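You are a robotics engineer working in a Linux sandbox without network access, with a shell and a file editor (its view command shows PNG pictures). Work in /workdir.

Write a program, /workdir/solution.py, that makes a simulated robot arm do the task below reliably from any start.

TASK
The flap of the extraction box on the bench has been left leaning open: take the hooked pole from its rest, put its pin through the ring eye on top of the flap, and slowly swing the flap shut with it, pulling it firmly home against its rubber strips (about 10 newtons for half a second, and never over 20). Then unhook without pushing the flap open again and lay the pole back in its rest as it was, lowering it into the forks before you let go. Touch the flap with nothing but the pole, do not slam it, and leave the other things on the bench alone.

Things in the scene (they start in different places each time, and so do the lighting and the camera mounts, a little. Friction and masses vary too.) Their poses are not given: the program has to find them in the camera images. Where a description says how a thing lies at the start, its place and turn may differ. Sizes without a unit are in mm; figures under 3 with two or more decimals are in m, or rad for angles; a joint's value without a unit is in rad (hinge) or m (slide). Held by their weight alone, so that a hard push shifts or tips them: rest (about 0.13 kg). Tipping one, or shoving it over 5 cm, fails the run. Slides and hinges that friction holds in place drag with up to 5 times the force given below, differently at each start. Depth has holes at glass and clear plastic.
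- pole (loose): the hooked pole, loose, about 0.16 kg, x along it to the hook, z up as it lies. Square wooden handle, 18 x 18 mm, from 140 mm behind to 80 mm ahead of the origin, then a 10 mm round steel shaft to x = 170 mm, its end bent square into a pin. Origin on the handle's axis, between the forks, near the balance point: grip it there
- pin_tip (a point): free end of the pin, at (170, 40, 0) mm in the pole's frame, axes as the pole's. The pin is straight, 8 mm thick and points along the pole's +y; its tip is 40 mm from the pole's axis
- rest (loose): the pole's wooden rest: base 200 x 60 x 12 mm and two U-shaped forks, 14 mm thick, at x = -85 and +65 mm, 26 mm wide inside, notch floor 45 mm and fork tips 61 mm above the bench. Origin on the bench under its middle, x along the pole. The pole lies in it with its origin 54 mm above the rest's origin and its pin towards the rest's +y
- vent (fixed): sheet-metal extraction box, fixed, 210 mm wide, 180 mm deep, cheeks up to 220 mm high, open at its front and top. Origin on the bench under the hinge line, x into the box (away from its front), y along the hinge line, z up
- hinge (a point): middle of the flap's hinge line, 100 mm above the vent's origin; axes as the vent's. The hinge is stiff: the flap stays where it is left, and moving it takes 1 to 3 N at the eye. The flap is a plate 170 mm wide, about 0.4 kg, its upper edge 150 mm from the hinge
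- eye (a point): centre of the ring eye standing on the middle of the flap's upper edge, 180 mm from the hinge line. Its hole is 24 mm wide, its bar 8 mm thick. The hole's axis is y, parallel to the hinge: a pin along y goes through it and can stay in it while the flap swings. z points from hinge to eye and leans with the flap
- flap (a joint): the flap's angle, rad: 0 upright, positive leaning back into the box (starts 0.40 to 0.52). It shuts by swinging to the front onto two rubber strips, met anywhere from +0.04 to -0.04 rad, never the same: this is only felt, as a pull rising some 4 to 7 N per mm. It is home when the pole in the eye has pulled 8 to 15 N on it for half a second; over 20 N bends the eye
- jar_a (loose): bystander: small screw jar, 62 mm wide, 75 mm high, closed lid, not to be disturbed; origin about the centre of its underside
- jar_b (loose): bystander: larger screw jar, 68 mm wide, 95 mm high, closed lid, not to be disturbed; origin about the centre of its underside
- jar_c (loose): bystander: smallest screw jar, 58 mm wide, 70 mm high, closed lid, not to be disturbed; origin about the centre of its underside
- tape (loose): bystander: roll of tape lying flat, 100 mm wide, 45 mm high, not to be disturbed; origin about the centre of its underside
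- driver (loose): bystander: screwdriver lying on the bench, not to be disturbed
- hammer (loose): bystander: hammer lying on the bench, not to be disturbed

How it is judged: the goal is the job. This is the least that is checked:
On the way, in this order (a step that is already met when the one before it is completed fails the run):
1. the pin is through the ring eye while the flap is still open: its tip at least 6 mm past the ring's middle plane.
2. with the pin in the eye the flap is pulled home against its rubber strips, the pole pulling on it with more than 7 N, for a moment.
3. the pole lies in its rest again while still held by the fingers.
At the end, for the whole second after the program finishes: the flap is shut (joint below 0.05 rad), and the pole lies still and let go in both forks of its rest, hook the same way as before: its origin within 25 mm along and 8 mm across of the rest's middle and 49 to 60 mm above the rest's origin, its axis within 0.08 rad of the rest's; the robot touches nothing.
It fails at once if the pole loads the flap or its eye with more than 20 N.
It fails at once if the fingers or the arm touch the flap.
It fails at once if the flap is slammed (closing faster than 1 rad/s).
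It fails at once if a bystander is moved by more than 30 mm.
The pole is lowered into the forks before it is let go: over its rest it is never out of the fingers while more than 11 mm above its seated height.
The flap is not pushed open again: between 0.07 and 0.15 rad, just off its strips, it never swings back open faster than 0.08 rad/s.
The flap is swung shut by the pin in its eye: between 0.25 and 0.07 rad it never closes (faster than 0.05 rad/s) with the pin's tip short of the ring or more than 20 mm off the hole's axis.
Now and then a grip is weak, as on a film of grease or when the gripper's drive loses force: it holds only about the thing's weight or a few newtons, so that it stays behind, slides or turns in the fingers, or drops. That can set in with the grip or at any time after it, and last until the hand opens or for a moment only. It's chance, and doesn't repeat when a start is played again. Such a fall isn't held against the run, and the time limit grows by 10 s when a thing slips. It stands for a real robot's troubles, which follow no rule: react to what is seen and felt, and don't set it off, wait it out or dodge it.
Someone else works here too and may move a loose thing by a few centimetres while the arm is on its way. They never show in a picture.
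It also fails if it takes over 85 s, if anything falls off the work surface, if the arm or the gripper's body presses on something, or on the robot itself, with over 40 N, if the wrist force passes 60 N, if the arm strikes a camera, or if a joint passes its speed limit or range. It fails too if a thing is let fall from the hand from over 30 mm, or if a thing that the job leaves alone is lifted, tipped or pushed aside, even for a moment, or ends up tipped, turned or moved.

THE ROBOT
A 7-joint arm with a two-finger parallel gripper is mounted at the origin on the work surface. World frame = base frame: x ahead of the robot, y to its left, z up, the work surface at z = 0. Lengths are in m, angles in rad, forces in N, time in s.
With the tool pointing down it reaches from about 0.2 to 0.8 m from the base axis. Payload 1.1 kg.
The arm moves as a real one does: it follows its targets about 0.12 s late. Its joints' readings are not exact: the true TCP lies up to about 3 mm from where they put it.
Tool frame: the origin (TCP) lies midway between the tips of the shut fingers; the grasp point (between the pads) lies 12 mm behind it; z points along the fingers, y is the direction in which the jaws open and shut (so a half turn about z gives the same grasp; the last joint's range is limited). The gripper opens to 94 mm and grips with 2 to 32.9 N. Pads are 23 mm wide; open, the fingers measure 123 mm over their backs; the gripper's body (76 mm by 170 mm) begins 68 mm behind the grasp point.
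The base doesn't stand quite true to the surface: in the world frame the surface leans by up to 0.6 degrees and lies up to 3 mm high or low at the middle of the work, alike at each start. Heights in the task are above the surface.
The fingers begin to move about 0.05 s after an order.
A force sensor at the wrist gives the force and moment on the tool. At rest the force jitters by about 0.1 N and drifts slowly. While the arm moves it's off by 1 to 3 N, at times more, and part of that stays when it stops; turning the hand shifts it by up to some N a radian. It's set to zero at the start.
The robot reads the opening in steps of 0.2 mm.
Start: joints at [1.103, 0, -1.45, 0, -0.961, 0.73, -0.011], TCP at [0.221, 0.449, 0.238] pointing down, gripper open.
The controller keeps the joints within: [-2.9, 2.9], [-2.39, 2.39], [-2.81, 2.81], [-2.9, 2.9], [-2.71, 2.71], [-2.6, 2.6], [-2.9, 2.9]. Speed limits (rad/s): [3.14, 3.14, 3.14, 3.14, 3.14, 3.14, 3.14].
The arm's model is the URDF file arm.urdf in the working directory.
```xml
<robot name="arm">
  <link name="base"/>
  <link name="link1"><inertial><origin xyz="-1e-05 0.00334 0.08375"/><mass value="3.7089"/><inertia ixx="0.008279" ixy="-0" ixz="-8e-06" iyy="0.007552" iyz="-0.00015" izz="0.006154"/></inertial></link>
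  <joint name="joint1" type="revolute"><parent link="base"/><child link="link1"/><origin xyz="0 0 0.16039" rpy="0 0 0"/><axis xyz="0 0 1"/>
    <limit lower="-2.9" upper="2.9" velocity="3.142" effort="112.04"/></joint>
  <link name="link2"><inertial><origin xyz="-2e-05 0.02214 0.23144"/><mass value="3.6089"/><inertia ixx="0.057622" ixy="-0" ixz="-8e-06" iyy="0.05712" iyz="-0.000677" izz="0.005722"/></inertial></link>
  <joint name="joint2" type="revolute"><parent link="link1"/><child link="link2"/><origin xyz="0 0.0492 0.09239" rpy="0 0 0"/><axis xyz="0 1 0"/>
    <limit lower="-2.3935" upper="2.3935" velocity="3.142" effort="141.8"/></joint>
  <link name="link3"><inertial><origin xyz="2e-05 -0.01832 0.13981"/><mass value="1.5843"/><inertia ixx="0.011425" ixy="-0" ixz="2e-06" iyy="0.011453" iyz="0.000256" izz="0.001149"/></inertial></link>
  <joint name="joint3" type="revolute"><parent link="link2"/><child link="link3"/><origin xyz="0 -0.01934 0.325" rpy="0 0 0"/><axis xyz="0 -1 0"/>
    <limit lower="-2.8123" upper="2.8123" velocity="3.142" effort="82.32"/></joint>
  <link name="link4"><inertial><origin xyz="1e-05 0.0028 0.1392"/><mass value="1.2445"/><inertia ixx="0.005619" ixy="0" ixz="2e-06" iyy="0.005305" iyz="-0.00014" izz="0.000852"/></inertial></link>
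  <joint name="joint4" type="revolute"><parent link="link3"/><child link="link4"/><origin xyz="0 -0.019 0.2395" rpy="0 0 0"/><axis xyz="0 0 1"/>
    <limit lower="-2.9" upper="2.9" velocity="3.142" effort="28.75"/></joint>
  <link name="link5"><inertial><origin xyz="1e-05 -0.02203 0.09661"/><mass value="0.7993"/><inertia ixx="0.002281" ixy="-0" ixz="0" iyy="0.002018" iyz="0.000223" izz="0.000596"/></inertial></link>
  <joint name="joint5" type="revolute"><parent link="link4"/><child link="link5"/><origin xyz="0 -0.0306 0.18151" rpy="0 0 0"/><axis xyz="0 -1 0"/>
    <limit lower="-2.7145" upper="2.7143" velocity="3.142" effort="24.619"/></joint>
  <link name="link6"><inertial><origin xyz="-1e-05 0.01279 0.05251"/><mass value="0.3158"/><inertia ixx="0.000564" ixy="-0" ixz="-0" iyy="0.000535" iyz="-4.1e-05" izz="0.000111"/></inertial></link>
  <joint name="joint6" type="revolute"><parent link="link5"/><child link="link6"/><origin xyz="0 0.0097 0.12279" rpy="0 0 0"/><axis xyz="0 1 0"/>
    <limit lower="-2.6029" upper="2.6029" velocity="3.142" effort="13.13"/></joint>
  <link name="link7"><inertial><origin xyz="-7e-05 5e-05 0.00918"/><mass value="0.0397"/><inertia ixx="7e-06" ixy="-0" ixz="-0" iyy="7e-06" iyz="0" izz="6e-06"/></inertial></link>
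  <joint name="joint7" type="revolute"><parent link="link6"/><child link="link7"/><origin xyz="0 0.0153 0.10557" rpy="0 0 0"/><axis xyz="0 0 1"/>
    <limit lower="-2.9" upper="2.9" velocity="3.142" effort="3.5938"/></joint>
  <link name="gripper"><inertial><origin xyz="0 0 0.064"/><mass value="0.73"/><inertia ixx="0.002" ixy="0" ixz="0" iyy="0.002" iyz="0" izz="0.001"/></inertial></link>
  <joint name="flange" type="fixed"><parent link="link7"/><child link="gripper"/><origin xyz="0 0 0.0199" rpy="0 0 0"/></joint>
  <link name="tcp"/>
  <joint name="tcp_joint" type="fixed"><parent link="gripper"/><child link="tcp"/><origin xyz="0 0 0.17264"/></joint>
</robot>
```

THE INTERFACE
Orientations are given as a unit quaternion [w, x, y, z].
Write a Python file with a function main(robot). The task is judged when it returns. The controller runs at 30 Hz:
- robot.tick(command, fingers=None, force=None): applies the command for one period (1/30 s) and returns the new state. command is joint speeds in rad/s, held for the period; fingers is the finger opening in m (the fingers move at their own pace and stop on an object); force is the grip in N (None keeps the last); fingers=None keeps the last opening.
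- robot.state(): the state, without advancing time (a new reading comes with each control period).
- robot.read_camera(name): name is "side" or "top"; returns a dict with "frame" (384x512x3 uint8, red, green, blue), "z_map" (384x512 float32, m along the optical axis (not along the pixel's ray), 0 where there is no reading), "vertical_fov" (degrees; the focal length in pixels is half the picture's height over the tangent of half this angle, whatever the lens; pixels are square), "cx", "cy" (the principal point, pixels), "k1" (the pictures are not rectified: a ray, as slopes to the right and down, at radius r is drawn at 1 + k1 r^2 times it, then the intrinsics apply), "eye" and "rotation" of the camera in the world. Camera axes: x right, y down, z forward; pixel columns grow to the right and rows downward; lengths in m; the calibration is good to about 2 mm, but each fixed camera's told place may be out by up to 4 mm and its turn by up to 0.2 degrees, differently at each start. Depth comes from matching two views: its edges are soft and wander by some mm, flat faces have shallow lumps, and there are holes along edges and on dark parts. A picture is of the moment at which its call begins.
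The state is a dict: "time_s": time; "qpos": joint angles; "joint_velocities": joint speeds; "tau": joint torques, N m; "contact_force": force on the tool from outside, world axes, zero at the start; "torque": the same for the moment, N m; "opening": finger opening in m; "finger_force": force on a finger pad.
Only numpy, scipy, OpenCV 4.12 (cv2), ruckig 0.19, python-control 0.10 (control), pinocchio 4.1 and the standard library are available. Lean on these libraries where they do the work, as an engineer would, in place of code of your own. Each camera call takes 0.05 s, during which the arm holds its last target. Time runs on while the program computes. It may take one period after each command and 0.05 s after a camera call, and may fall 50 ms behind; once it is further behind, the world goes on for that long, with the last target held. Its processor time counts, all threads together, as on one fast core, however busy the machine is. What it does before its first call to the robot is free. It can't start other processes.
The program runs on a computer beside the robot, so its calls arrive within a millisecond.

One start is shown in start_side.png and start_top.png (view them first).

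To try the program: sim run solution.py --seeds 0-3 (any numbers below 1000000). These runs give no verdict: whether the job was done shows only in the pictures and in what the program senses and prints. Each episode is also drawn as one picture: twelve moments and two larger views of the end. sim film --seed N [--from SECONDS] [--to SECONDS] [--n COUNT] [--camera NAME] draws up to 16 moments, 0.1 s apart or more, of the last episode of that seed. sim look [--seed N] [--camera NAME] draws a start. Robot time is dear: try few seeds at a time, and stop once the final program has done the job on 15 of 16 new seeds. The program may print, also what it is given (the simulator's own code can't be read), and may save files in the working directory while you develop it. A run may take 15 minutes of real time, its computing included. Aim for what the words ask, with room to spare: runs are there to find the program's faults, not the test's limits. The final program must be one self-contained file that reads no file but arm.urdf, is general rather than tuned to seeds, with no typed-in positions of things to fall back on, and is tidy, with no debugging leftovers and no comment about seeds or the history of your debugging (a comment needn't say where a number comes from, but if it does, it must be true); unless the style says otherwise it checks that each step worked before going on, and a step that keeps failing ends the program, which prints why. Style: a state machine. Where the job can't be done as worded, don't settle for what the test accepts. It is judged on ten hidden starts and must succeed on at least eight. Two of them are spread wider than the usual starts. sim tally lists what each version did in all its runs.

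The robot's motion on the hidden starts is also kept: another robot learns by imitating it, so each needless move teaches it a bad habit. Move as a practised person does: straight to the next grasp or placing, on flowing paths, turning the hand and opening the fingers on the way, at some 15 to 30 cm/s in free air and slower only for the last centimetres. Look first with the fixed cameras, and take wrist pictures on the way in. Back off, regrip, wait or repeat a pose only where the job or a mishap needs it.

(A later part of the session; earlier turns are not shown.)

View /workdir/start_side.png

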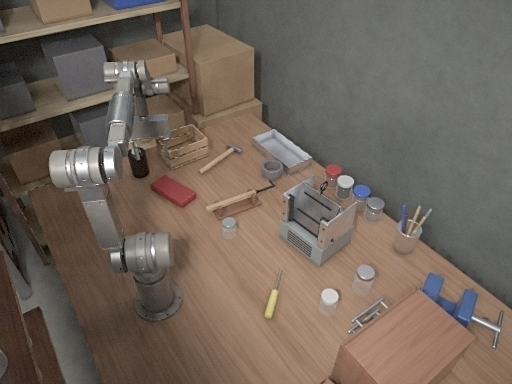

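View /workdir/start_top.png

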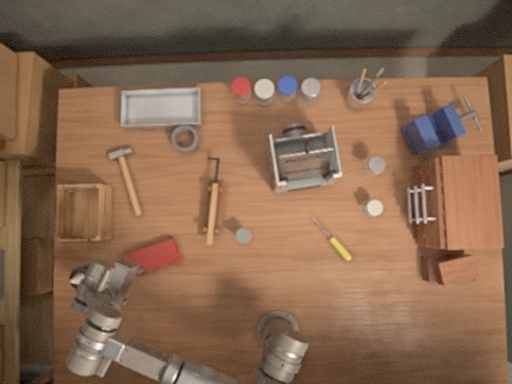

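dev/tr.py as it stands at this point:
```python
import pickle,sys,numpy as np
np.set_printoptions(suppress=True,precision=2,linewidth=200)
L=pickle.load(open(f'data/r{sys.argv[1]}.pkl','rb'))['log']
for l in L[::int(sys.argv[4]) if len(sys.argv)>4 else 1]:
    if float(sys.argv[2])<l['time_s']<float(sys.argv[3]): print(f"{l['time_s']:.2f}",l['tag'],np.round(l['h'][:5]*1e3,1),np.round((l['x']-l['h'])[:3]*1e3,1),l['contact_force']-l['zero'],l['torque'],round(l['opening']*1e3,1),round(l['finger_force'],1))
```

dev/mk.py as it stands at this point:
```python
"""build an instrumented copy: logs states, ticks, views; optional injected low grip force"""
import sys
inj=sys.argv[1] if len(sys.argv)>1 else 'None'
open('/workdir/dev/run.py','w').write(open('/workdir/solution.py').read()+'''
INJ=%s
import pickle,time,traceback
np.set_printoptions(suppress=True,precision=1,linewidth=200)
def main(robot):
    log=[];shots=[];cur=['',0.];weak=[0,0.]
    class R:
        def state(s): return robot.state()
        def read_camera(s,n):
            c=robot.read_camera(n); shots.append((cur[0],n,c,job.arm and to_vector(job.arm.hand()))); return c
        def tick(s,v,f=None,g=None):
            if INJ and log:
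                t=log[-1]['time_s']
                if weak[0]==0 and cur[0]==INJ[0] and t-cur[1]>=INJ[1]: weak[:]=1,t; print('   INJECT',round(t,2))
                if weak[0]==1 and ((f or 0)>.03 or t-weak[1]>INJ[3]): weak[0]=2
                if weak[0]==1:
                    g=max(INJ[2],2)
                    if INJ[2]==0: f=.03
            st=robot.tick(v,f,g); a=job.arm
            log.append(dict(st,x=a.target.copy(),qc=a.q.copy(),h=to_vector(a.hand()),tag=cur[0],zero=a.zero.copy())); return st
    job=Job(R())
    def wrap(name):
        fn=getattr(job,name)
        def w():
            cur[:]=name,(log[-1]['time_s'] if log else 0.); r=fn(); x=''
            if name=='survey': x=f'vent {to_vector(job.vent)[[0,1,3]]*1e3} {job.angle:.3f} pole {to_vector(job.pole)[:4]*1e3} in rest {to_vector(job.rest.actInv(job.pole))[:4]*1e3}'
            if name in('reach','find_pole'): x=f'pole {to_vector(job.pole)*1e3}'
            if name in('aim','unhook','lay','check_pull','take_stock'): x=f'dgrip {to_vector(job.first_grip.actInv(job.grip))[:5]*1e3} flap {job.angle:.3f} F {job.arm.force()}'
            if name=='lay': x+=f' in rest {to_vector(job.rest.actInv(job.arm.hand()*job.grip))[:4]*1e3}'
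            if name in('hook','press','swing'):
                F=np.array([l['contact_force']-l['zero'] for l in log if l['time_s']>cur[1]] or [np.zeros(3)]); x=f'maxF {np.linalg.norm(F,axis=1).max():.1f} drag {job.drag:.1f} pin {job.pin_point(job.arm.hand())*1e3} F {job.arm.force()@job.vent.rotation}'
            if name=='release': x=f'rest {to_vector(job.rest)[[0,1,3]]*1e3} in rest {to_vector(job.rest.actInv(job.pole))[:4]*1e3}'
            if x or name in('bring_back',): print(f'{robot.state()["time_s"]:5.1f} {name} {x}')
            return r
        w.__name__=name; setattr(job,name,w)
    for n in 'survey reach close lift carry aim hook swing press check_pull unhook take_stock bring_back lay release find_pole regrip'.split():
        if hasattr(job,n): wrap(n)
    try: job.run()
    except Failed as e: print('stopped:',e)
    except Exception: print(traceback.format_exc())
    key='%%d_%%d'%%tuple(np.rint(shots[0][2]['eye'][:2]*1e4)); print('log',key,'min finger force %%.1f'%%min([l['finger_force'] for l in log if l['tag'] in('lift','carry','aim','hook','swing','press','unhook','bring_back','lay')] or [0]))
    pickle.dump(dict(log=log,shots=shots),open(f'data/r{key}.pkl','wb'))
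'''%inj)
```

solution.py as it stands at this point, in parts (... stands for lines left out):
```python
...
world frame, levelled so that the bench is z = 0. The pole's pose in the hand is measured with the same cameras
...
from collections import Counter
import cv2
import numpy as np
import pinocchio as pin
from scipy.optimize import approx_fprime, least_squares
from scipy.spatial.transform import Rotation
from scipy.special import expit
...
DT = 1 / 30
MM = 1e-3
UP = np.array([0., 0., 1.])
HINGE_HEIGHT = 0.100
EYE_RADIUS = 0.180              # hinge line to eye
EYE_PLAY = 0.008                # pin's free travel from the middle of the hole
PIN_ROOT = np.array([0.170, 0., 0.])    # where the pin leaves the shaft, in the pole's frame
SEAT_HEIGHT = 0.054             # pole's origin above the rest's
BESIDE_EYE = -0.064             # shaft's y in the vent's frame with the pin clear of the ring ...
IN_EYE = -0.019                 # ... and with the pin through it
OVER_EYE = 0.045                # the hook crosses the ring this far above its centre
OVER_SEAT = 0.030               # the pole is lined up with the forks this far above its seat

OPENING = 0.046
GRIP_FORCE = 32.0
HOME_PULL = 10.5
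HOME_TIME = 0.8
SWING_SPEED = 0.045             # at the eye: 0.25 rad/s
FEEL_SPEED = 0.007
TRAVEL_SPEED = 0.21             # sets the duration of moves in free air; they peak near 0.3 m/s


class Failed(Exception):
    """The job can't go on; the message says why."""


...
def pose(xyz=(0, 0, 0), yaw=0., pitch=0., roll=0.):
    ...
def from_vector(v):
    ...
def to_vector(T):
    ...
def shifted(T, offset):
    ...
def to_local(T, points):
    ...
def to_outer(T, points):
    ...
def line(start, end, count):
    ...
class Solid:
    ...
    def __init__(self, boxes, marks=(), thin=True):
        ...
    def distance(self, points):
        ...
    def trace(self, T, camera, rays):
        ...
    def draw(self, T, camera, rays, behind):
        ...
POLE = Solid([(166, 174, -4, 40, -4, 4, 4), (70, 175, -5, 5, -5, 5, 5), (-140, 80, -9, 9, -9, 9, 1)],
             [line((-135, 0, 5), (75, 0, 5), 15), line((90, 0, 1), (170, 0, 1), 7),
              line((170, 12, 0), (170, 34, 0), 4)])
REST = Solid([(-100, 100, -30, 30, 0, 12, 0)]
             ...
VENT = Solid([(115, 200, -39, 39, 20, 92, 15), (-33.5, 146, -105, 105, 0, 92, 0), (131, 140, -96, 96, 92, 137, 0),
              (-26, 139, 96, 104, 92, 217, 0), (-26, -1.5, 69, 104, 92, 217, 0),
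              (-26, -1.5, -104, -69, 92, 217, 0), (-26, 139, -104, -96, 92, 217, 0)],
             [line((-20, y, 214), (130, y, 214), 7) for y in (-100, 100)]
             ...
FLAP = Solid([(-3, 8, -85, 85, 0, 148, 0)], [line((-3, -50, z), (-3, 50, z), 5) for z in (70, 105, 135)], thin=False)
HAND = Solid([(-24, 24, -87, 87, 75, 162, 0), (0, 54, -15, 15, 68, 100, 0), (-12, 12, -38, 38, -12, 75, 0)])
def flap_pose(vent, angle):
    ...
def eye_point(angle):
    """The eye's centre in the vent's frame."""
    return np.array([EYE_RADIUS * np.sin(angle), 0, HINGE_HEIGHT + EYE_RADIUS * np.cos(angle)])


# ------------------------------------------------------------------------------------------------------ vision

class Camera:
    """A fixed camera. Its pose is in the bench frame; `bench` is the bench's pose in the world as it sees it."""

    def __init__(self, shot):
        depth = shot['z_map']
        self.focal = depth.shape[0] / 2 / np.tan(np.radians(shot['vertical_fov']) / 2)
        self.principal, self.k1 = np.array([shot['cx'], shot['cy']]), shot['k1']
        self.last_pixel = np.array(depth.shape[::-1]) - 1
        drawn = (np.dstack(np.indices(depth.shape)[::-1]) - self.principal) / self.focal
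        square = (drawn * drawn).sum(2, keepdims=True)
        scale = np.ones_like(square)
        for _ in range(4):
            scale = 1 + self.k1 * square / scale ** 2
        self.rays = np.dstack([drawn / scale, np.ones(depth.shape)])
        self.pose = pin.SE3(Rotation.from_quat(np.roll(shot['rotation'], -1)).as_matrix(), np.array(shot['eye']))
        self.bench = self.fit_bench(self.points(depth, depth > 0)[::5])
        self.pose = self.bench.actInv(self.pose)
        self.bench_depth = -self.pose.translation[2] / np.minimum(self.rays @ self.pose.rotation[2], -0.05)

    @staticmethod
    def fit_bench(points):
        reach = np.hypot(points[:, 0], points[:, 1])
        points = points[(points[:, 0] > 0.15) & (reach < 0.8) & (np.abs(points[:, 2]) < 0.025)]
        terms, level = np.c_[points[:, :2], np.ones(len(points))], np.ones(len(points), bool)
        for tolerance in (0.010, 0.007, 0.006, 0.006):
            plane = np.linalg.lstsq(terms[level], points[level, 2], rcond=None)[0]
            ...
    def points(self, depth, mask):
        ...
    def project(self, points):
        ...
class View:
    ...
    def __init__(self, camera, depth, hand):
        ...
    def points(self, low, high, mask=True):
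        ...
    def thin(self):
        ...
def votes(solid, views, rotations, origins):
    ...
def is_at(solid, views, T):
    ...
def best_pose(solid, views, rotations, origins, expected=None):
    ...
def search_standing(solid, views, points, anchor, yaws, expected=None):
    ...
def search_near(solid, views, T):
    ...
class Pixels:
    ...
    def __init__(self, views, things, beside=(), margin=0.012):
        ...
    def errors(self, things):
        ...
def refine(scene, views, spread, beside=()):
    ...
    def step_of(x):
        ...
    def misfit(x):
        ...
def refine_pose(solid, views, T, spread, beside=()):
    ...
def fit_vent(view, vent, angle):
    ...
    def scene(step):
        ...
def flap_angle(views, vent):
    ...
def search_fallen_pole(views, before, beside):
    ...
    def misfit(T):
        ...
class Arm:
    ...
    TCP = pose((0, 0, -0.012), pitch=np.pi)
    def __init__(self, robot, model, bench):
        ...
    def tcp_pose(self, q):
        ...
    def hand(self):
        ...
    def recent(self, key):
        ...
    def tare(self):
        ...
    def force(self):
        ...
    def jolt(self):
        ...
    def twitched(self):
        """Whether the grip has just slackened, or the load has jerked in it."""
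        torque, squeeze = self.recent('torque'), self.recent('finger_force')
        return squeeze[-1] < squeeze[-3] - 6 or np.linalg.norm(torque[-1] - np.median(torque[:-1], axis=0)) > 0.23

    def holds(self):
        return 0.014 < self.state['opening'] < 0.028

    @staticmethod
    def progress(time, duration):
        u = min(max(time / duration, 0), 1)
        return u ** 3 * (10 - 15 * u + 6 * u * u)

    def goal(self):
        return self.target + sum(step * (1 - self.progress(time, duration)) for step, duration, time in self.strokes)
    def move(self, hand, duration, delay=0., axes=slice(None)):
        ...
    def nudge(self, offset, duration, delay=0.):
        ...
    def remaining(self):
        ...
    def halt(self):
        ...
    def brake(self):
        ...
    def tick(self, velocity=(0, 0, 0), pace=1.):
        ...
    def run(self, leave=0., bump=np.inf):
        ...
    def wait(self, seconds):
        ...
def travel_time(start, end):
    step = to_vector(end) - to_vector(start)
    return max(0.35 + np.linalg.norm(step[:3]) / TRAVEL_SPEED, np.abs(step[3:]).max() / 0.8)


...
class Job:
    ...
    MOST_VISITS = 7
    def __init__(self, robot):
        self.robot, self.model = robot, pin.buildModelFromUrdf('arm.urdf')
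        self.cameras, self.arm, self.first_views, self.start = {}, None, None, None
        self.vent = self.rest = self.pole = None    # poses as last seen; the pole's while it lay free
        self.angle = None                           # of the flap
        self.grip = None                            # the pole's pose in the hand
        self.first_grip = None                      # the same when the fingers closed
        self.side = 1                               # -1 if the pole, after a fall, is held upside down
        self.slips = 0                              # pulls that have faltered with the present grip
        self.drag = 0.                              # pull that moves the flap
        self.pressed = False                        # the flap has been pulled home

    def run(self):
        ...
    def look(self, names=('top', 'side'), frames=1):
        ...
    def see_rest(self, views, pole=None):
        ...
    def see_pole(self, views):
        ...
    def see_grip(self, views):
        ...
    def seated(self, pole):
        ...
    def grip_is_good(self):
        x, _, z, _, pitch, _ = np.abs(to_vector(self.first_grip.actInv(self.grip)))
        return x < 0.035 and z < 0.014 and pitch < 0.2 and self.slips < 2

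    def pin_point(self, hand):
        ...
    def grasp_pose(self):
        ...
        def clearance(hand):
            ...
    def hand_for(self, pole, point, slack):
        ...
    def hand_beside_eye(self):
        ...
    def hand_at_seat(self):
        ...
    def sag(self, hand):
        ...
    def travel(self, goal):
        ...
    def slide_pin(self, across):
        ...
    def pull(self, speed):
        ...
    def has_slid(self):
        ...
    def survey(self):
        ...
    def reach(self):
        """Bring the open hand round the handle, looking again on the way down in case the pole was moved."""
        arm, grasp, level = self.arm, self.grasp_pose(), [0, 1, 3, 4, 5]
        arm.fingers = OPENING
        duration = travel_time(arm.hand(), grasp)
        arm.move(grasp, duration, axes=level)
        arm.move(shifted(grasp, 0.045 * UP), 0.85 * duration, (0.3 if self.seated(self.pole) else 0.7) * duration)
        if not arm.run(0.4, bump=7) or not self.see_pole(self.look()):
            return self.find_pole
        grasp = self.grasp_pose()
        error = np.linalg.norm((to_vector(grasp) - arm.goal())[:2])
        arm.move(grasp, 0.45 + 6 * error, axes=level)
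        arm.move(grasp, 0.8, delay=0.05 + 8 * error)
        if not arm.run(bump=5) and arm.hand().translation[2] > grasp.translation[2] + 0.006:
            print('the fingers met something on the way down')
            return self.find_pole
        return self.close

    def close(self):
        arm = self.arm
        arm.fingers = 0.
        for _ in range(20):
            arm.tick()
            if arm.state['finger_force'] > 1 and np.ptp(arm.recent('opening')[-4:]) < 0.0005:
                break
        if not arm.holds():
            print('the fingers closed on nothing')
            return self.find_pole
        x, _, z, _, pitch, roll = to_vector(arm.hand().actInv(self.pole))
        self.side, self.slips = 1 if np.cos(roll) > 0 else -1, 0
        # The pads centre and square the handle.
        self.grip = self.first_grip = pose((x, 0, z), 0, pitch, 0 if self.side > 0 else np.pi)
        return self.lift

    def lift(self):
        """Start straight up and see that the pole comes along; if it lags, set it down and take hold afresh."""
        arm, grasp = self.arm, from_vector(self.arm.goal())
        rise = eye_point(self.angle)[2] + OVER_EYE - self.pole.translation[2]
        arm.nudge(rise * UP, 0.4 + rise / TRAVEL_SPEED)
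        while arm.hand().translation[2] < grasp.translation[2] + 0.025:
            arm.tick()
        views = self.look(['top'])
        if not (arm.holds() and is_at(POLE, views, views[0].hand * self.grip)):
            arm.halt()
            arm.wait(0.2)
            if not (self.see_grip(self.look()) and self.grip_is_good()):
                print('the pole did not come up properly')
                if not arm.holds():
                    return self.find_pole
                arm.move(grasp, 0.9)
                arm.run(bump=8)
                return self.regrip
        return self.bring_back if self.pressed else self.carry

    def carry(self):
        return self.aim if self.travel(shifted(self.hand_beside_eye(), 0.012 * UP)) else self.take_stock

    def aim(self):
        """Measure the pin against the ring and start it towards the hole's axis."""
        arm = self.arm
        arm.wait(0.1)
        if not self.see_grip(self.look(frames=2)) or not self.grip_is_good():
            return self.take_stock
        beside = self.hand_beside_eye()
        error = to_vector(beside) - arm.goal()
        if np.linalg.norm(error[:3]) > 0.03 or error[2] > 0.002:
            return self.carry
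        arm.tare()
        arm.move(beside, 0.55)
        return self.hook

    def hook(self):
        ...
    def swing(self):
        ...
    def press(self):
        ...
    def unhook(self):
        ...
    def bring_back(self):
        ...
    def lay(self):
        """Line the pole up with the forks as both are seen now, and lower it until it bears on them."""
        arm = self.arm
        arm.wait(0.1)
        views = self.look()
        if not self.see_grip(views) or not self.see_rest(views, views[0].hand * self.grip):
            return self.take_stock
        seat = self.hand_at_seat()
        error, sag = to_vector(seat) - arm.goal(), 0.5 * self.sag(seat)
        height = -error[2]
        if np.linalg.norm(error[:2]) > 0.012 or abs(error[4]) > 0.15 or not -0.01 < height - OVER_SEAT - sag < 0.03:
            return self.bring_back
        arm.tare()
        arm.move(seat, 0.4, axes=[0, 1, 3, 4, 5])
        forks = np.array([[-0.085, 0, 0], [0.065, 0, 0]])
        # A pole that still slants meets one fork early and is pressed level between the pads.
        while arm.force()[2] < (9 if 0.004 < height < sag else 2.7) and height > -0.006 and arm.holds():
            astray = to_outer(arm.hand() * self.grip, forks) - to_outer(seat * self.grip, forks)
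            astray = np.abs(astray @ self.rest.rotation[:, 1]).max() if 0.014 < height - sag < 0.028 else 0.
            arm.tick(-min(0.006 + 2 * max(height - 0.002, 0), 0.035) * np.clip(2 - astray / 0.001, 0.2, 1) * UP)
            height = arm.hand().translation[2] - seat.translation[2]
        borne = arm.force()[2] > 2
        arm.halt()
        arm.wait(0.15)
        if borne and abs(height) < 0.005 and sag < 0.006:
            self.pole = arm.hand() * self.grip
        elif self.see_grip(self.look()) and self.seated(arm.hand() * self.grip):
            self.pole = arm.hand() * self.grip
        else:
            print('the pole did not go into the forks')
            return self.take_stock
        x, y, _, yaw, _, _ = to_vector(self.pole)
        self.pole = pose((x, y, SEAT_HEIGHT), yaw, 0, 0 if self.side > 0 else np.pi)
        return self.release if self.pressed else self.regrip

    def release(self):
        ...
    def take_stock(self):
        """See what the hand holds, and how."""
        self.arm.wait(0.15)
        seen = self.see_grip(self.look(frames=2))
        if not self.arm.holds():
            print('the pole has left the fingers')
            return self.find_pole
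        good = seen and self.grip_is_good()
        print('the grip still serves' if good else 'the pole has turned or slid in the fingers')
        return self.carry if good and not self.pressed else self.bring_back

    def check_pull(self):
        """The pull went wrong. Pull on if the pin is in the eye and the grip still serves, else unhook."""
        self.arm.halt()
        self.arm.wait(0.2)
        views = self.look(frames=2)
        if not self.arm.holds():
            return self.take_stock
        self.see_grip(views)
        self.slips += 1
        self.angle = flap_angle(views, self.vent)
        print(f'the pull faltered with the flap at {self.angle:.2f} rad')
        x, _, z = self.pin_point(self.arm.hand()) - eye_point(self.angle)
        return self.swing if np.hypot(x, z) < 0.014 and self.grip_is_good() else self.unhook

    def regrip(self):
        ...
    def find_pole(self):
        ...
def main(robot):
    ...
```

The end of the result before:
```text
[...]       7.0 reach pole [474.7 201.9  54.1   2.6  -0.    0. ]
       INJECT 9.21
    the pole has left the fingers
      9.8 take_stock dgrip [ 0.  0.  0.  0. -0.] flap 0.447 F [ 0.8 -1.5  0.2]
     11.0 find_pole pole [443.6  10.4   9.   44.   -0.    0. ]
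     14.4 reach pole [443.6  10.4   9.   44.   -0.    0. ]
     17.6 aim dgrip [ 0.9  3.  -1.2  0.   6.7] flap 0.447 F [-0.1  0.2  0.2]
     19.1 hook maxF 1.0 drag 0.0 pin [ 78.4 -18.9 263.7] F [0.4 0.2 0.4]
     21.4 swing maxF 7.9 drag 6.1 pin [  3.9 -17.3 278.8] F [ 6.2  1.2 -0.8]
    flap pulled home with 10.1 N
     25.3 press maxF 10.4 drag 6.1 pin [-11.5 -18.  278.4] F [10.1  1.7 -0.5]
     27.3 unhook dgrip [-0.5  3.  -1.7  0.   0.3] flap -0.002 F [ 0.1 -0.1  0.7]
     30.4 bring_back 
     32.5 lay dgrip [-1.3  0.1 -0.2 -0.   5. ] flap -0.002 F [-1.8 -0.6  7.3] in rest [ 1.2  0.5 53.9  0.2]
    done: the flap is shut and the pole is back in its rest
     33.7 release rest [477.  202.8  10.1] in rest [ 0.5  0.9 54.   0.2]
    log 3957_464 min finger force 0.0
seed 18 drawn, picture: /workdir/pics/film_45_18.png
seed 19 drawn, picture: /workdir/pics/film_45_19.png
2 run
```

```bash
cd /workdir; python3 - <<'E'
import pickle,numpy as np
np.set_printoptions(suppress=True,precision=2,linewidth=200)
for k in('3633_463','3805_739','4053_520','3885_398'):
    L=pickle.load(open(f'data/r{k}.pkl','rb'))['log']; V=np.abs([l['joint_velocities'] for l in L]); i=V.max(1).argmax(); Q=np.array([l['qpos'] for l in L])
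    print(k,L[i]['tag'],L[i]['time_s'],V[i],L[i]['qpos'],L[i]['h'],'\n  ',Q.min(0),Q.max(0))
E
python3 dev/tr.py 3957_464 3.4 5.2 2; sim film --seed 17 --from 5 --to 15 --n 16
```

View /workdir/pics/film_45_18.png

```text
3633_463 regrip 12.2083 [0.79 0.53 1.08 1.94 0.27 0.63 2.17] [ 0.65 -0.06 -2.05 -0.46 -0.68  0.15  1.  ] [ 0.49  0.22  0.05 -0.09 -0.55 -0.01] 
   [-0.17 -0.84 -2.24 -0.92 -1.21  0.1  -0.09] [ 1.1   0.06 -1.29  0.03 -0.63  0.76  1.52]
3805_739 regrip 14.1167 [0.89 0.34 0.9  1.89 0.13 0.34 2.13] [ 0.84 -0.06 -2.05 -0.55 -0.72  0.2   1.26] [ 0.45  0.27  0.06 -0.12 -0.57 -0.01] 
   [-0.75 -0.54 -2.2  -0.9  -1.1   0.18 -0.66] [ 1.1   0.06 -1.45  0.19 -0.71  0.73  1.67]
4053_520 carry 13.725 [1.03 0.39 0.24 0.35 0.28 0.11 2.03] [-0.25 -0.44 -1.68  0.13 -1.1   0.64 -0.61] [ 0.39 -0.05  0.32  0.43 -0.2   0.  ] 
   [-0.73 -0.51 -2.26 -0.09 -1.19  0.18 -1.74] [ 1.1   0.   -1.45  0.22 -0.79  0.74  0.47]
3885_398 bring_back 16.0917 [1.33 0.05 0.   0.45 0.   0.   1.52] [ 0.1  -0.57 -1.74 -0.02 -1.13  0.56  0.13] [ 0.38  0.03  0.33 -0.03 -0.29  0.01] 
   [-0.55 -0.59 -2.05 -0.27 -1.13  0.27 -0.66] [ 1.1   0.   -1.45  0.18 -0.81  0.73  1.1 ]
3.41 reach [ 479.9  203.3   63.4   17.5 -300.3] [-0.5  0.5 -8.3] [ 0.81 -1.18 -0.07] [-0.    0.19 -0.01] 46.0 0.0
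3.48 reach [ 479.8  203.2   58.8   17.4 -299.8] [-0.4  0.7 -4.7] [ 0.8  -0.7   0.14] [-0.    0.19  0.  ] 46.0 0.0
3.54 reach [ 479.8  203.1   56.    17.4 -299.8] [-0.4  0.7 -2. ] [ 0.65 -0.86  0.06] [ 0.    0.18 -0.01] 46.0 0.0
3.61 close [ 480.   203.2   54.9   17.3 -300.3] [-0.6  0.6 -0.9] [ 0.92 -0.71  0.15] [0.01 0.17 0.  ] 45.3 0.0
3.67 close [ 480.3  203.3   54.8   17.2 -301.2] [-0.9  0.5 -0.8] [ 1.03 -0.75  0.29] [0.01 0.17 0.  ] 36.4 0.0
3.74 close [ 480.4  203.4   54.8   17.1 -301.6] [-1.   0.4 -0.8] [ 0.85 -0.9  -0.03] [ 0.01  0.18 -0.01] 23.9 0.0
3.81 close [ 480.5  203.4   54.9   17.5 -301.8] [-1.   0.4 -0.9] [ 0.6  -0.95 -0.21] [-0.04  0.21 -0.01] 18.0 32.0
3.88 close [ 480.5  203.4   54.9   16.7 -301.8] [-1.   0.4 -0.9] [ 0.81 -0.68 -0.54] [-0.    0.22  0.01] 18.0 32.0
3.94 lift [ 480.5  203.4   54.9   16.6 -301.8] [-1.   0.4 -0.7] [ 0.69 -0.35 -0.24] [ 0.02  0.21 -0.02] 18.0 24.0
4.01 lift [ 480.5  203.4   54.9   16.6 -301.8] [-1.1  0.4  0.4] [ 0.74 -0.88  0.1 ] [-0.02  0.17 -0.02] 18.0 7.7
4.08 lift [ 480.5  203.4   54.9   16.7 -301.8] [-1.1  0.4  3.1] [ 0.64 -0.84  0.03] [-0.02  0.17 -0.01] 18.0 7.1
4.14 lift [ 480.5  203.4   54.9   16.6 -301.8] [-1.   0.4  8. ] [ 1.36 -0.78  0.06] [ 0.02  0.1  -0.01] 18.0 7.1
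4.21 lift [ 480.1  203.1   54.9   17.  -300.4] [-0.6  0.7 15.3] [ 1.22  0.02 -1.09] [0.04 0.15 0.  ] 18.0 7.1
4.28 lift [ 477.5  201.4   56.4   19.2 -293.5] [ 1.9  2.5 23.6] [ 0.13 -1.2  -1.75] [ 0.    0.25 -0.01] 18.0 7.1
4.34 lift [ 476.7  200.4   63.    20.8 -291.4] [ 2.7  3.5 29.2] [ 0.58 -0.63 -0.93] [ 0.    0.23 -0.  ] 18.0 7.1
4.41 lift [ 478.1  200.6   74.4   21.6 -294.9] [ 1.4  3.3 32.3] [ 0.72 -0.69  0.43] [-0.    0.19 -0.01] 10.8 0.0
4.53 lift [ 480.7  203.1   99.4   19.6 -303.2] [ -1.9  -1.4 -12.8] [ 0.19 -0.67  2.8 ] [ 0.01  0.14 -0.01] 1.0 0.0
4.59 lift [ 482.8  204.5  105.5   18.6 -310.7] [ -4.1  -3.4 -24.2] [ 0.48 -0.59  2.71] [-0.01  0.15 -0.02] 0.5 0.0
4.66 lift [ 483.1  205.1  100.6   20.2 -314.2] [ -4.4  -4.  -19.3] [ 0.83 -0.54 -0.58] [0.02 0.17 0.  ] 0.5 0.0
4.83 find_pole [ 479.   203.4   85.9   23.5 -303.7] [2.7 0.7 7.3] [ 0.57 -1.06 -0.19] [-0.    0.18 -0.01] 1.2 0.0
4.89 find_pole [ 478.9  203.3   85.3   23.5 -302.8] [ 3.5  1.6 11. ] [-0.08 -1.25 -0.64] [-0.03  0.23 -0.01] 10.1 0.0
4.96 find_pole [ 479.7  203.7   88.7   22.3 -300.6] [2.7 1.2 7.6] [ 0.72 -0.69  0.28] [ 0.03  0.15 -0.  ] 22.6 0.0
5.03 find_pole [ 482.3  205.3   93.7   20.5 -303.8] [ 0.2 -0.3  3.1] [ 1.01 -0.58 -0.12] [ 0.03  0.16 -0.01] 35.9 0.0
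5.09 find_pole [ 483.1  205.7   96.    19.7 -304.2] [-0.7 -0.8  3. ] [ 0.89 -0.86 -0.23] [ 0.01  0.17 -0.01] 43.5 0.0
5.16 find_pole [ 482.7  205.5   96.7   19.2 -302. ] [-0.3 -0.5  6.7] [ 0.74 -0.84 -0.06] [ 0.    0.16 -0.01] 45.5 0.0
picture: /workdir/pics/part_0_17.png
```

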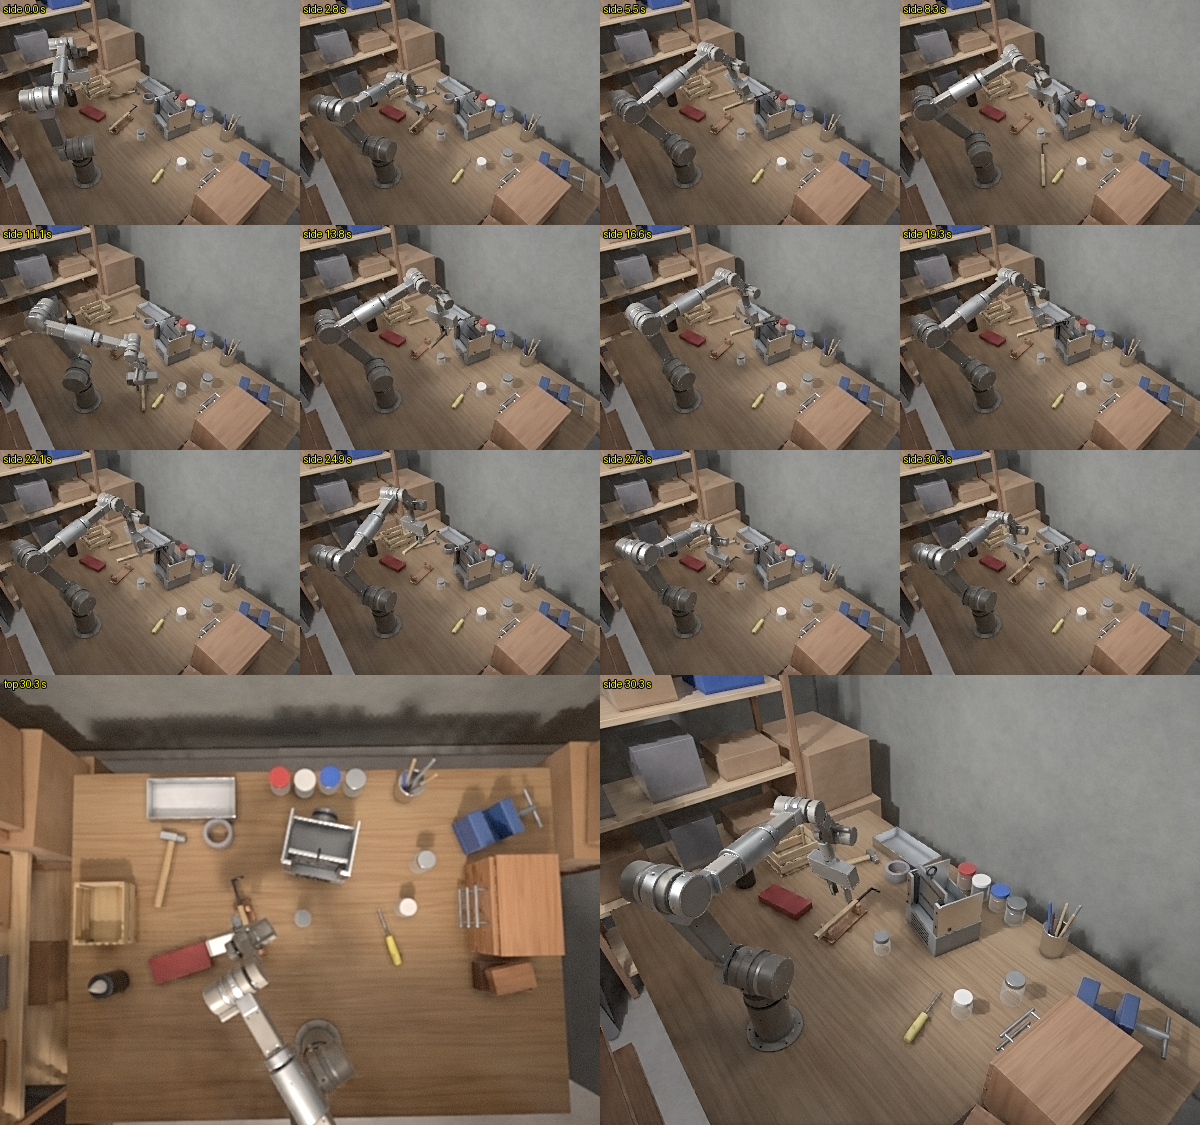

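```bash
cd /workdir; python3 - <<'E'
s=open('solution.py').read()
def R(a,b):
    global s
    assert s.count(a)==1,a
    s=s.replace(a,b)
i,j=s.index("        while arm.hand().translation[2] < grasp.translation[2] + 0.025:"),s.index("    def carry(self)")
s=s[:i]+'''        onward = self.bring_back if self.pressed else self.carry
        while arm.hand().translation[2] < grasp.translation[2] + 0.025 and arm.squeezes():
            arm.tick()
        if arm.squeezes():
            views = self.look(['top'])
            if is_at(POLE, views, views[0].hand * self.grip):
                return onward
        arm.brake()
        arm.wait(0.15)
        if not arm.holds():
            print('the pole stayed behind')
            return self.find_pole
        if arm.squeezes() and self.see_grip(self.look()) and self.grip_is_good():
            return onward
        print('the grip is weak')
        arm.move(grasp, 0.3 + 12 * (arm.goal()[2] - grasp.translation[2]))
        arm.run(bump=8)
        return self.regrip

'''+s[j:]
R("""    @staticmethod
    def progress""","""    def squeezes(self):
        return self.holds() and self.state['finger_force'] > 0.7 * GRIP_FORCE

    @staticmethod
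    def progress""")
R("np.abs(step[3:]).max() / 0.8)","*np.abs(step[3:]) / TURN_SPEED)")
R("TRAVEL_SPEED = 0.21  ","TURN_SPEED = (0.7, 0.45, 0.45)  # mean rates of yaw, pitch and roll\nTRAVEL_SPEED = 0.21  ")
R("np.clip(2 - astray / 0.001, 0.2, 1)","np.clip(2.7 - astray / 0.001, 0.2, 1)")
R("""        arm = self.arm
        arm.halt()
        arm.fingers = OPENING""","""        arm = self.arm
        arm.fingers = OPENING""")
R("""        if not arm.run(0.4, bump=7) or not self.see_pole(self.look()):
            return self.find_pole""","""        if not arm.run(0.4, bump=7) or not self.see_pole(self.look()):
            arm.brake()
            return self.find_pole""")
R("""        good = seen and self.grip_is_good()
        print('the grip still serves' if good else 'the pole has turned or slid in the fingers')
        return self.carry if good and not self.pressed else self.bring_back""","""        if not seen or not self.arm.squeezes():
            self.doubts += 2
        print('the grip still serves' if self.grip_is_good() else 'the grip has gone bad')
        return self.carry if self.grip_is_good() and not self.pressed else self.bring_back""")
R("        self.slips += 1\n","        self.doubts += 1 if self.arm.squeezes() else 2\n")
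R("self.slips = 0                              # pulls that have faltered with the present grip","self.doubts = 0                             # about the present grip; at 2 it counts as bad")
s=s.replace("self.slips","self.doubts")
R("""        if borne and abs(height) < 0.005 and sag < 0.006:
            self.pole = arm.hand() * self.grip
        elif self.see_grip(self.look()) and self.seated(arm.hand() * self.grip):
            self.pole = arm.hand() * self.grip
        else:
            print('the pole did not go into the forks')
            return self.take_stock
        x, y, _, yaw, _, _ = to_vector(self.pole)
""","""        felt = borne and abs(height) < 0.005 and sag < 0.006
        if not (felt or self.see_grip(self.look()) and self.seated(arm.hand() * self.grip)):
            print('the pole did not go into the forks')
            return self.take_stock
        x, y, _, yaw, _, _ = to_vector(arm.hand() * self.grip)
""")
open('solution.py','w').write(s)
s=open('dev/mk.py').read()
s=s.replace("            if name=='survey': x=","""            if INJ and INJ[0]=='belief' and name in('survey','unhook'):
                D=job.rest*pose((.02,.028 if name=='survey' else -.028,0),.15)*job.rest.inverse(); job.rest=D*job.rest; job.pole=D*job.pole
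            if name=='survey': x=""")
open('dev/mk.py','w').write(s)
E
r(){ python3 dev/mk.py "$1"; echo "== $1"; sim run dev/run.py --seeds $2 | grep -v -e drawn -e printed -e survey; }
r "('swing',0.2,2,99)" 20; r "('press',0.2,3,99)" 21;  r "('bring_back',0.9,2.5,99)" 22; r "('belief',0,0,0)" 23;  r "('hook',0.3,2.5,99)" 24
```

```text
== ('swing',0.2,2,99)
seed 20: stopped at 39.78 s: the program stopped with an error, or used up its computing time (39.78 s, 1.61 s of it while the program computed)
  peaks (forces smoothed over 0.04 s; joint_speed as a share of its limit): {'wrist_N': 3.85, 'joint_speed': 0.43}
    Traceback (most recent call last):
      File "/workdir/dev/run.py", line 1024, in main
        pickle.dump(dict(log=log,shots=shots),open(f'data/r{key}.pkl','wb'))
        ~~~~~~~~~~~^^^^^^^^^^^^^^^^^^^^^^^^^^^^^^^^^^^^^^^^^^^^^^^^^^^^^^^^^
    OSError: [Errno 27] File too large
      3.6 reach pole [502.5 213.7  54.  -32.6   0.    0. ]
      7.2 aim dgrip [  3.6   2.5  -0.6   0.  -14.7] flap 0.496 F [0.  0.1 0.4]
      8.7 hook maxF 1.0 drag 0.0 pin [ 86.2 -19.  259.6] F [0.3 0.2 0. ]
       INJECT 8.9
      9.6 swing maxF 4.3 drag 3.8 pin [ 65.7 -19.2 264.1] F [3.9 0.7 0.4]
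    the pull faltered with the flap at 0.50 rad
     10.0 check_pull dgrip [17.   1.5 -2.8  0.  -1.5] flap 0.500 F [2.6 0.8 0.4]
     12.0 unhook dgrip [ 15.8  -1.8 -10.5   0.  178.2] flap 0.494 F [-0.4  1.2  0.5]
     12.6 bring_back 
    the grip has gone bad
     12.9 take_stock dgrip [ 15.8  -1.8 -10.5   0.  178.2] flap 0.494 F [ 0.2 -0.1  0.4]
     14.2 bring_back 
    the pole has left the fingers
     14.6 take_stock dgrip [ 15.8  -1.8 -10.5   0.  178.2] flap 0.494 F [0.9 1.2 1.4]
     15.4 find_pole pole [  469.8   101.    107.1  -658.6  -780.8 -3120.6]
     17.9 reach pole [  469.8   101.    107.1  -658.6  -780.8 -3120.6]
     19.9 find_pole pole [ 471.   100.8  107.4 -680.4 -785.  3137.8]
     21.9 reach pole [ 471.   100.8  107.4 -680.4 -785.  3137.8]
     23.9 find_pole pole [  470.1   101.5   106.   -668.7  -781.1 -3115.8]
     25.9 reach pole [  470.1   101.5   106.   -668.7  -781.1 -3115.8]
     27.9 find_pole pole [  469.    101.1   106.6  -663.1  -779.4 -3104.6]
     29.9 reach pole [  469.    101.1   106.6  -663.1  -779.4 -3104.6]
     31.8 find_pole pole [  471.3   100.7   108.   -679.7  -784.2 -3111.7]
     33.8 reach pole [  471.3   100.7   108.   -679.7  -784.2 -3111.7]
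     35.8 find_pole pole [ 470.3  100.8  107.4 -663.6 -779.3 3133.9]
     37.8 reach pole [ 470.3  100.8  107.4 -663.6 -779.3 3133.9]
     39.8 find_pole pole [ 470.6   99.9  107.6 -665.3 -781.7 3115.1]
    stopped: the step "reach" keeps failing
    log 3742_629 min finger force 1.3
1 run
== ('press',0.2,3,99)
seed 21: ran (44.22 s, 0.2 s of it while the program computed)
  peaks (forces smoothed over 0.04 s; joint_speed as a share of its limit): {'wrist_N': 10.8, 'joint_speed': 0.28}
      3.6 reach pole [488.4 201.1  54.  347.7  -0.    0. ]
      6.7 aim dgrip [-0.2  1.5  0.1  0.   2.8] flap 0.525 F [ 0.1 -0.2  0.3]
      8.2 hook maxF 1.3 drag 0.0 pin [ 90.5 -18.8 256.8] F [0.1 0.2 0.2]
     10.8 swing maxF 7.7 drag 6.2 pin [  3.8 -18.2 280.1] F [ 6.3 -0.1  0.4]
       INJECT 11.01
     16.3 press maxF 6.7 drag 6.2 pin [-27.1 -17.6 284.2] F [6.4 0.4 0.5]
    the pull faltered with the flap at 0.01 rad
     16.7 check_pull dgrip [21.8  0.9  0.6  0.  30.7] flap 0.013 F [ 5.  -1.1  0.9]
     18.7 unhook dgrip [ 21.8   1.3  -4.1   0.  155.4] flap 0.014 F [-0.  -0.1  1. ]
     21.4 bring_back 
     21.6 lay dgrip [  11.2    1.5  -22.     0.  1010.6] flap 0.014 F [0.5 0.9 0.5] in rest [ -8.8   0.4 146.1   1.5]
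     22.3 bring_back 
     25.3 lay dgrip [ 16.7   1.9 -13.2   0.  462.2] flap 0.014 F [ 0.6 -0.6  4.7] in rest [-2.  -1.7 54.3  2.7]
     30.0 aim dgrip [-2.5  1.5  2.1  0.   5.6] flap 0.014 F [-0.3 -0.   0.4]
     31.5 hook maxF 1.3 drag 6.2 pin [  2.7 -18.8 280.9] F [-0.5  0.4  0.2]
     31.5 swing maxF 0.0 drag 6.2 pin [  2.7 -18.8 280.9] F [-0.5  0.4  0.2]
    flap pulled home with 10.3 N
     34.7 press maxF 10.5 drag 6.2 pin [ -8.  -18.8 282.8] F [10.3  1.  -0.6]
     36.7 unhook dgrip [-3.6  0.8  1.7  0.  10.3] flap 0.016 F [-0.3  0.1  0.9]
     39.4 bring_back 
     41.7 lay dgrip [ 0.3  2.8 -0.3  0.   2.8] flap 0.016 F [-1.3 -0.7  6.7] in rest [ 1.4 -0.2 52.8  0.2]
    done: the flap is shut and the pole is back in its rest
     42.9 release rest [494.9 203.3 349.2] in rest [ 0.4 -0.1 54.   0.2]
    log 4014_587 min finger force 3.0
1 run
== ('bring_back',0.9,2.5,99)
seed 22: ran (29.22 s, 0.15 s of it while the program computed)
  peaks (forces smoothed over 0.04 s; joint_speed as a share of its limit): {'wrist_N': 10.94, 'joint_speed': 0.37}
      3.7 reach pole [483.2 172.1  54.   61.   -0.    0. ]
      7.7 aim dgrip [ 1.4 -2.4 -0.7  0.  -8.7] flap 0.419 F [-0.   0.1 -0. ]
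      9.1 hook maxF 1.1 drag 0.0 pin [ 73.7 -19.3 265.7] F [ 0.2 -0.   0.4]
     11.3 swing maxF 7.2 drag 6.0 pin [  3.8 -20.9 280.2] F [5.8 0.5 0.2]
    flap pulled home with 10.7 N
     14.7 press maxF 10.7 drag 6.0 pin [-10.8 -20.7 280.6] F [10.7 -0.4 -0.3]
     16.7 unhook dgrip [ 2.3 -2.3 -1.2  0.  -0. ] flap 0.002 F [-0.1  0.   0.3]
       INJECT 17.52
     17.8 bring_back 
    the grip has gone bad
     18.1 take_stock dgrip [ -0.   -1.6  -7.3   0.  467.2] flap 0.002 F [0.1 0.4 1. ]
     18.9 bring_back 
    the grip has gone bad
     19.2 take_stock dgrip [  -0.8    0.5  -11.6    0.  1036.3] flap 0.002 F [-0.1  0.2  0.2]
     22.5 bring_back 
     26.7 lay dgrip [ -2.2  -2.   -7.2   0.  460. ] flap 0.002 F [-0.7 -0.6  5.1] in rest [ 4.  -0.  52.7  2.9]
    done: the flap is shut and the pole is back in its rest
     27.9 release rest [487.4 172.   58.9] in rest [ 2.4 -0.6 54.   2.9]
    log 3714_378 min finger force 2.5
1 run
== ('belief',0,0,0)
seed 23: ran (24.3 s, 0.13 s of it while the program computed)
  peaks (forces smoothed over 0.04 s; joint_speed as a share of its limit): {'wrist_N': 10.56, 'joint_speed': 0.3}
      3.9 reach pole [ 489.1  180.9   52.2 -171.2    0.     0. ]
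      7.5 aim dgrip [  1.1   0.   -1.4   0.  -10.2] flap 0.500 F [0.1 0.1 0.2]
      8.9 hook maxF 0.8 drag 0.0 pin [ 87.3 -18.9 259.8] F [0.  0.2 0.1]
     11.4 swing maxF 7.6 drag 5.9 pin [  3.9 -15.2 279.3] F [ 6.1  0.4 -0.4]
    flap pulled home with 10.1 N
     14.4 press maxF 10.3 drag 5.9 pin [ -7.6 -15.4 279.5] F [10.1  0.9 -0.6]
     16.4 unhook dgrip [ 0.7  0.2 -1.5  0.   9. ] flap 0.014 F [0.1 0.  0.2]
     19.3 bring_back 
     19.5 lay dgrip [ 0.3 -0.  -0.7  0.   7.9] flap 0.014 F [0.8 0.7 0.3] in rest [ 21.  -28.2  88.8 153.7]
     20.0 bring_back 
     21.8 lay dgrip [ 0.3 -1.1  3.1  0.  20.7] flap 0.014 F [-2.  -1.   8.5] in rest [ 1.5  0.9 55.4  0.5]
    done: the flap is shut and the pole is back in its rest
     23.0 release rest [ 488.3  178.9 -161.4] in rest [ 1.4  1.6 54.   0.5]
    log 3822_310 min finger force 31.9
1 run
== ('hook',0.3,2.5,99)
seed 24: ran (43.67 s, 0.3 s of it while the program computed)
  peaks (forces smoothed over 0.04 s; joint_speed as a share of its limit): {'wrist_N': 10.53, 'joint_speed': 0.35}
      3.2 reach pole [401.2 224.1  54.  322.7  -0.    0. ]
      7.3 aim dgrip [ 3.5  1.8 -2.3  0.   3.7] flap 0.511 F [0.2 0.1 0.1]
       INJECT 7.47
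      8.8 hook maxF 2.6 drag 0.0 pin [ 88.6 -19.2 258.6] F [ 0.7 -0.2  0.5]
      9.7 swing maxF 5.7 drag 5.1 pin [ 67.1 -18.5 260.9] F [ 5.1  0.8 -0.4]
    the pull faltered with the flap at 0.50 rad
     10.1 check_pull dgrip [ 21.2   2.7  -9.2   0.  127.3] flap 0.502 F [3.2 0.8 0.2]
     12.1 unhook dgrip [ 21.2   2.7  -9.2   0.  127.3] flap 0.503 F [-1.1  1.2  0.7]
    the grip has gone bad
     12.4 take_stock dgrip [ 21.2   2.7  -9.2   0.  127.3] flap 0.503 F [-1.1  1.5  0.6]
     13.1 bring_back 
    the grip has gone bad
     13.4 take_stock dgrip [ 21.2   2.7  -9.2   0.  127.3] flap 0.503 F [0.1 0.2 0.7]
     16.7 bring_back 
     16.9 lay dgrip [  9.7   3.4 -29.4   0.  996.7] flap 0.503 F [-0.2 -0.1  0.2] in rest [ -8.1   0.9 145.1   1.7]
     17.6 bring_back 
     20.9 lay dgrip [ 15.1   3.3 -20.3   0.  447.1] flap 0.503 F [-0.9 -1.1  6.4] in rest [-0.1  0.9 51.5  0.9]
     26.4 aim dgrip [ 3.1  1.6 -2.3  0.  -1. ] flap 0.503 F [0.1 0.  0.1]
     27.8 hook maxF 1.1 drag 5.1 pin [ 87.4 -19.2 259. ] F [0.1 0.1 0.3]
     30.4 swing maxF 7.9 drag 5.9 pin [  3.9 -19.  277.4] F [ 5.7  0.7 -0.2]
    flap pulled home with 10.1 N
     33.2 press maxF 10.3 drag 5.9 pin [ -7.  -19.  277.6] F [10.1  1.2 -0.6]
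     35.2 unhook dgrip [  0.6   3.1  -2.2   0.  -12.8] flap 0.007 F [ 0.1  0.5 -0.1]
     38.7 bring_back 
     41.0 lay dgrip [ 0.2  3.8 -2.6  0.   7.7] flap 0.007 F [-2.3 -1.3  9.2] in rest [ 1.5  0.3 51.3  0.3]
    done: the flap is shut and the pole is back in its rest
     42.2 release rest [409.2 228.8 313.6] in rest [ 1.8 -0.2 54.   0.3]
    log 3709_715 min finger force 2.3
1 run
```

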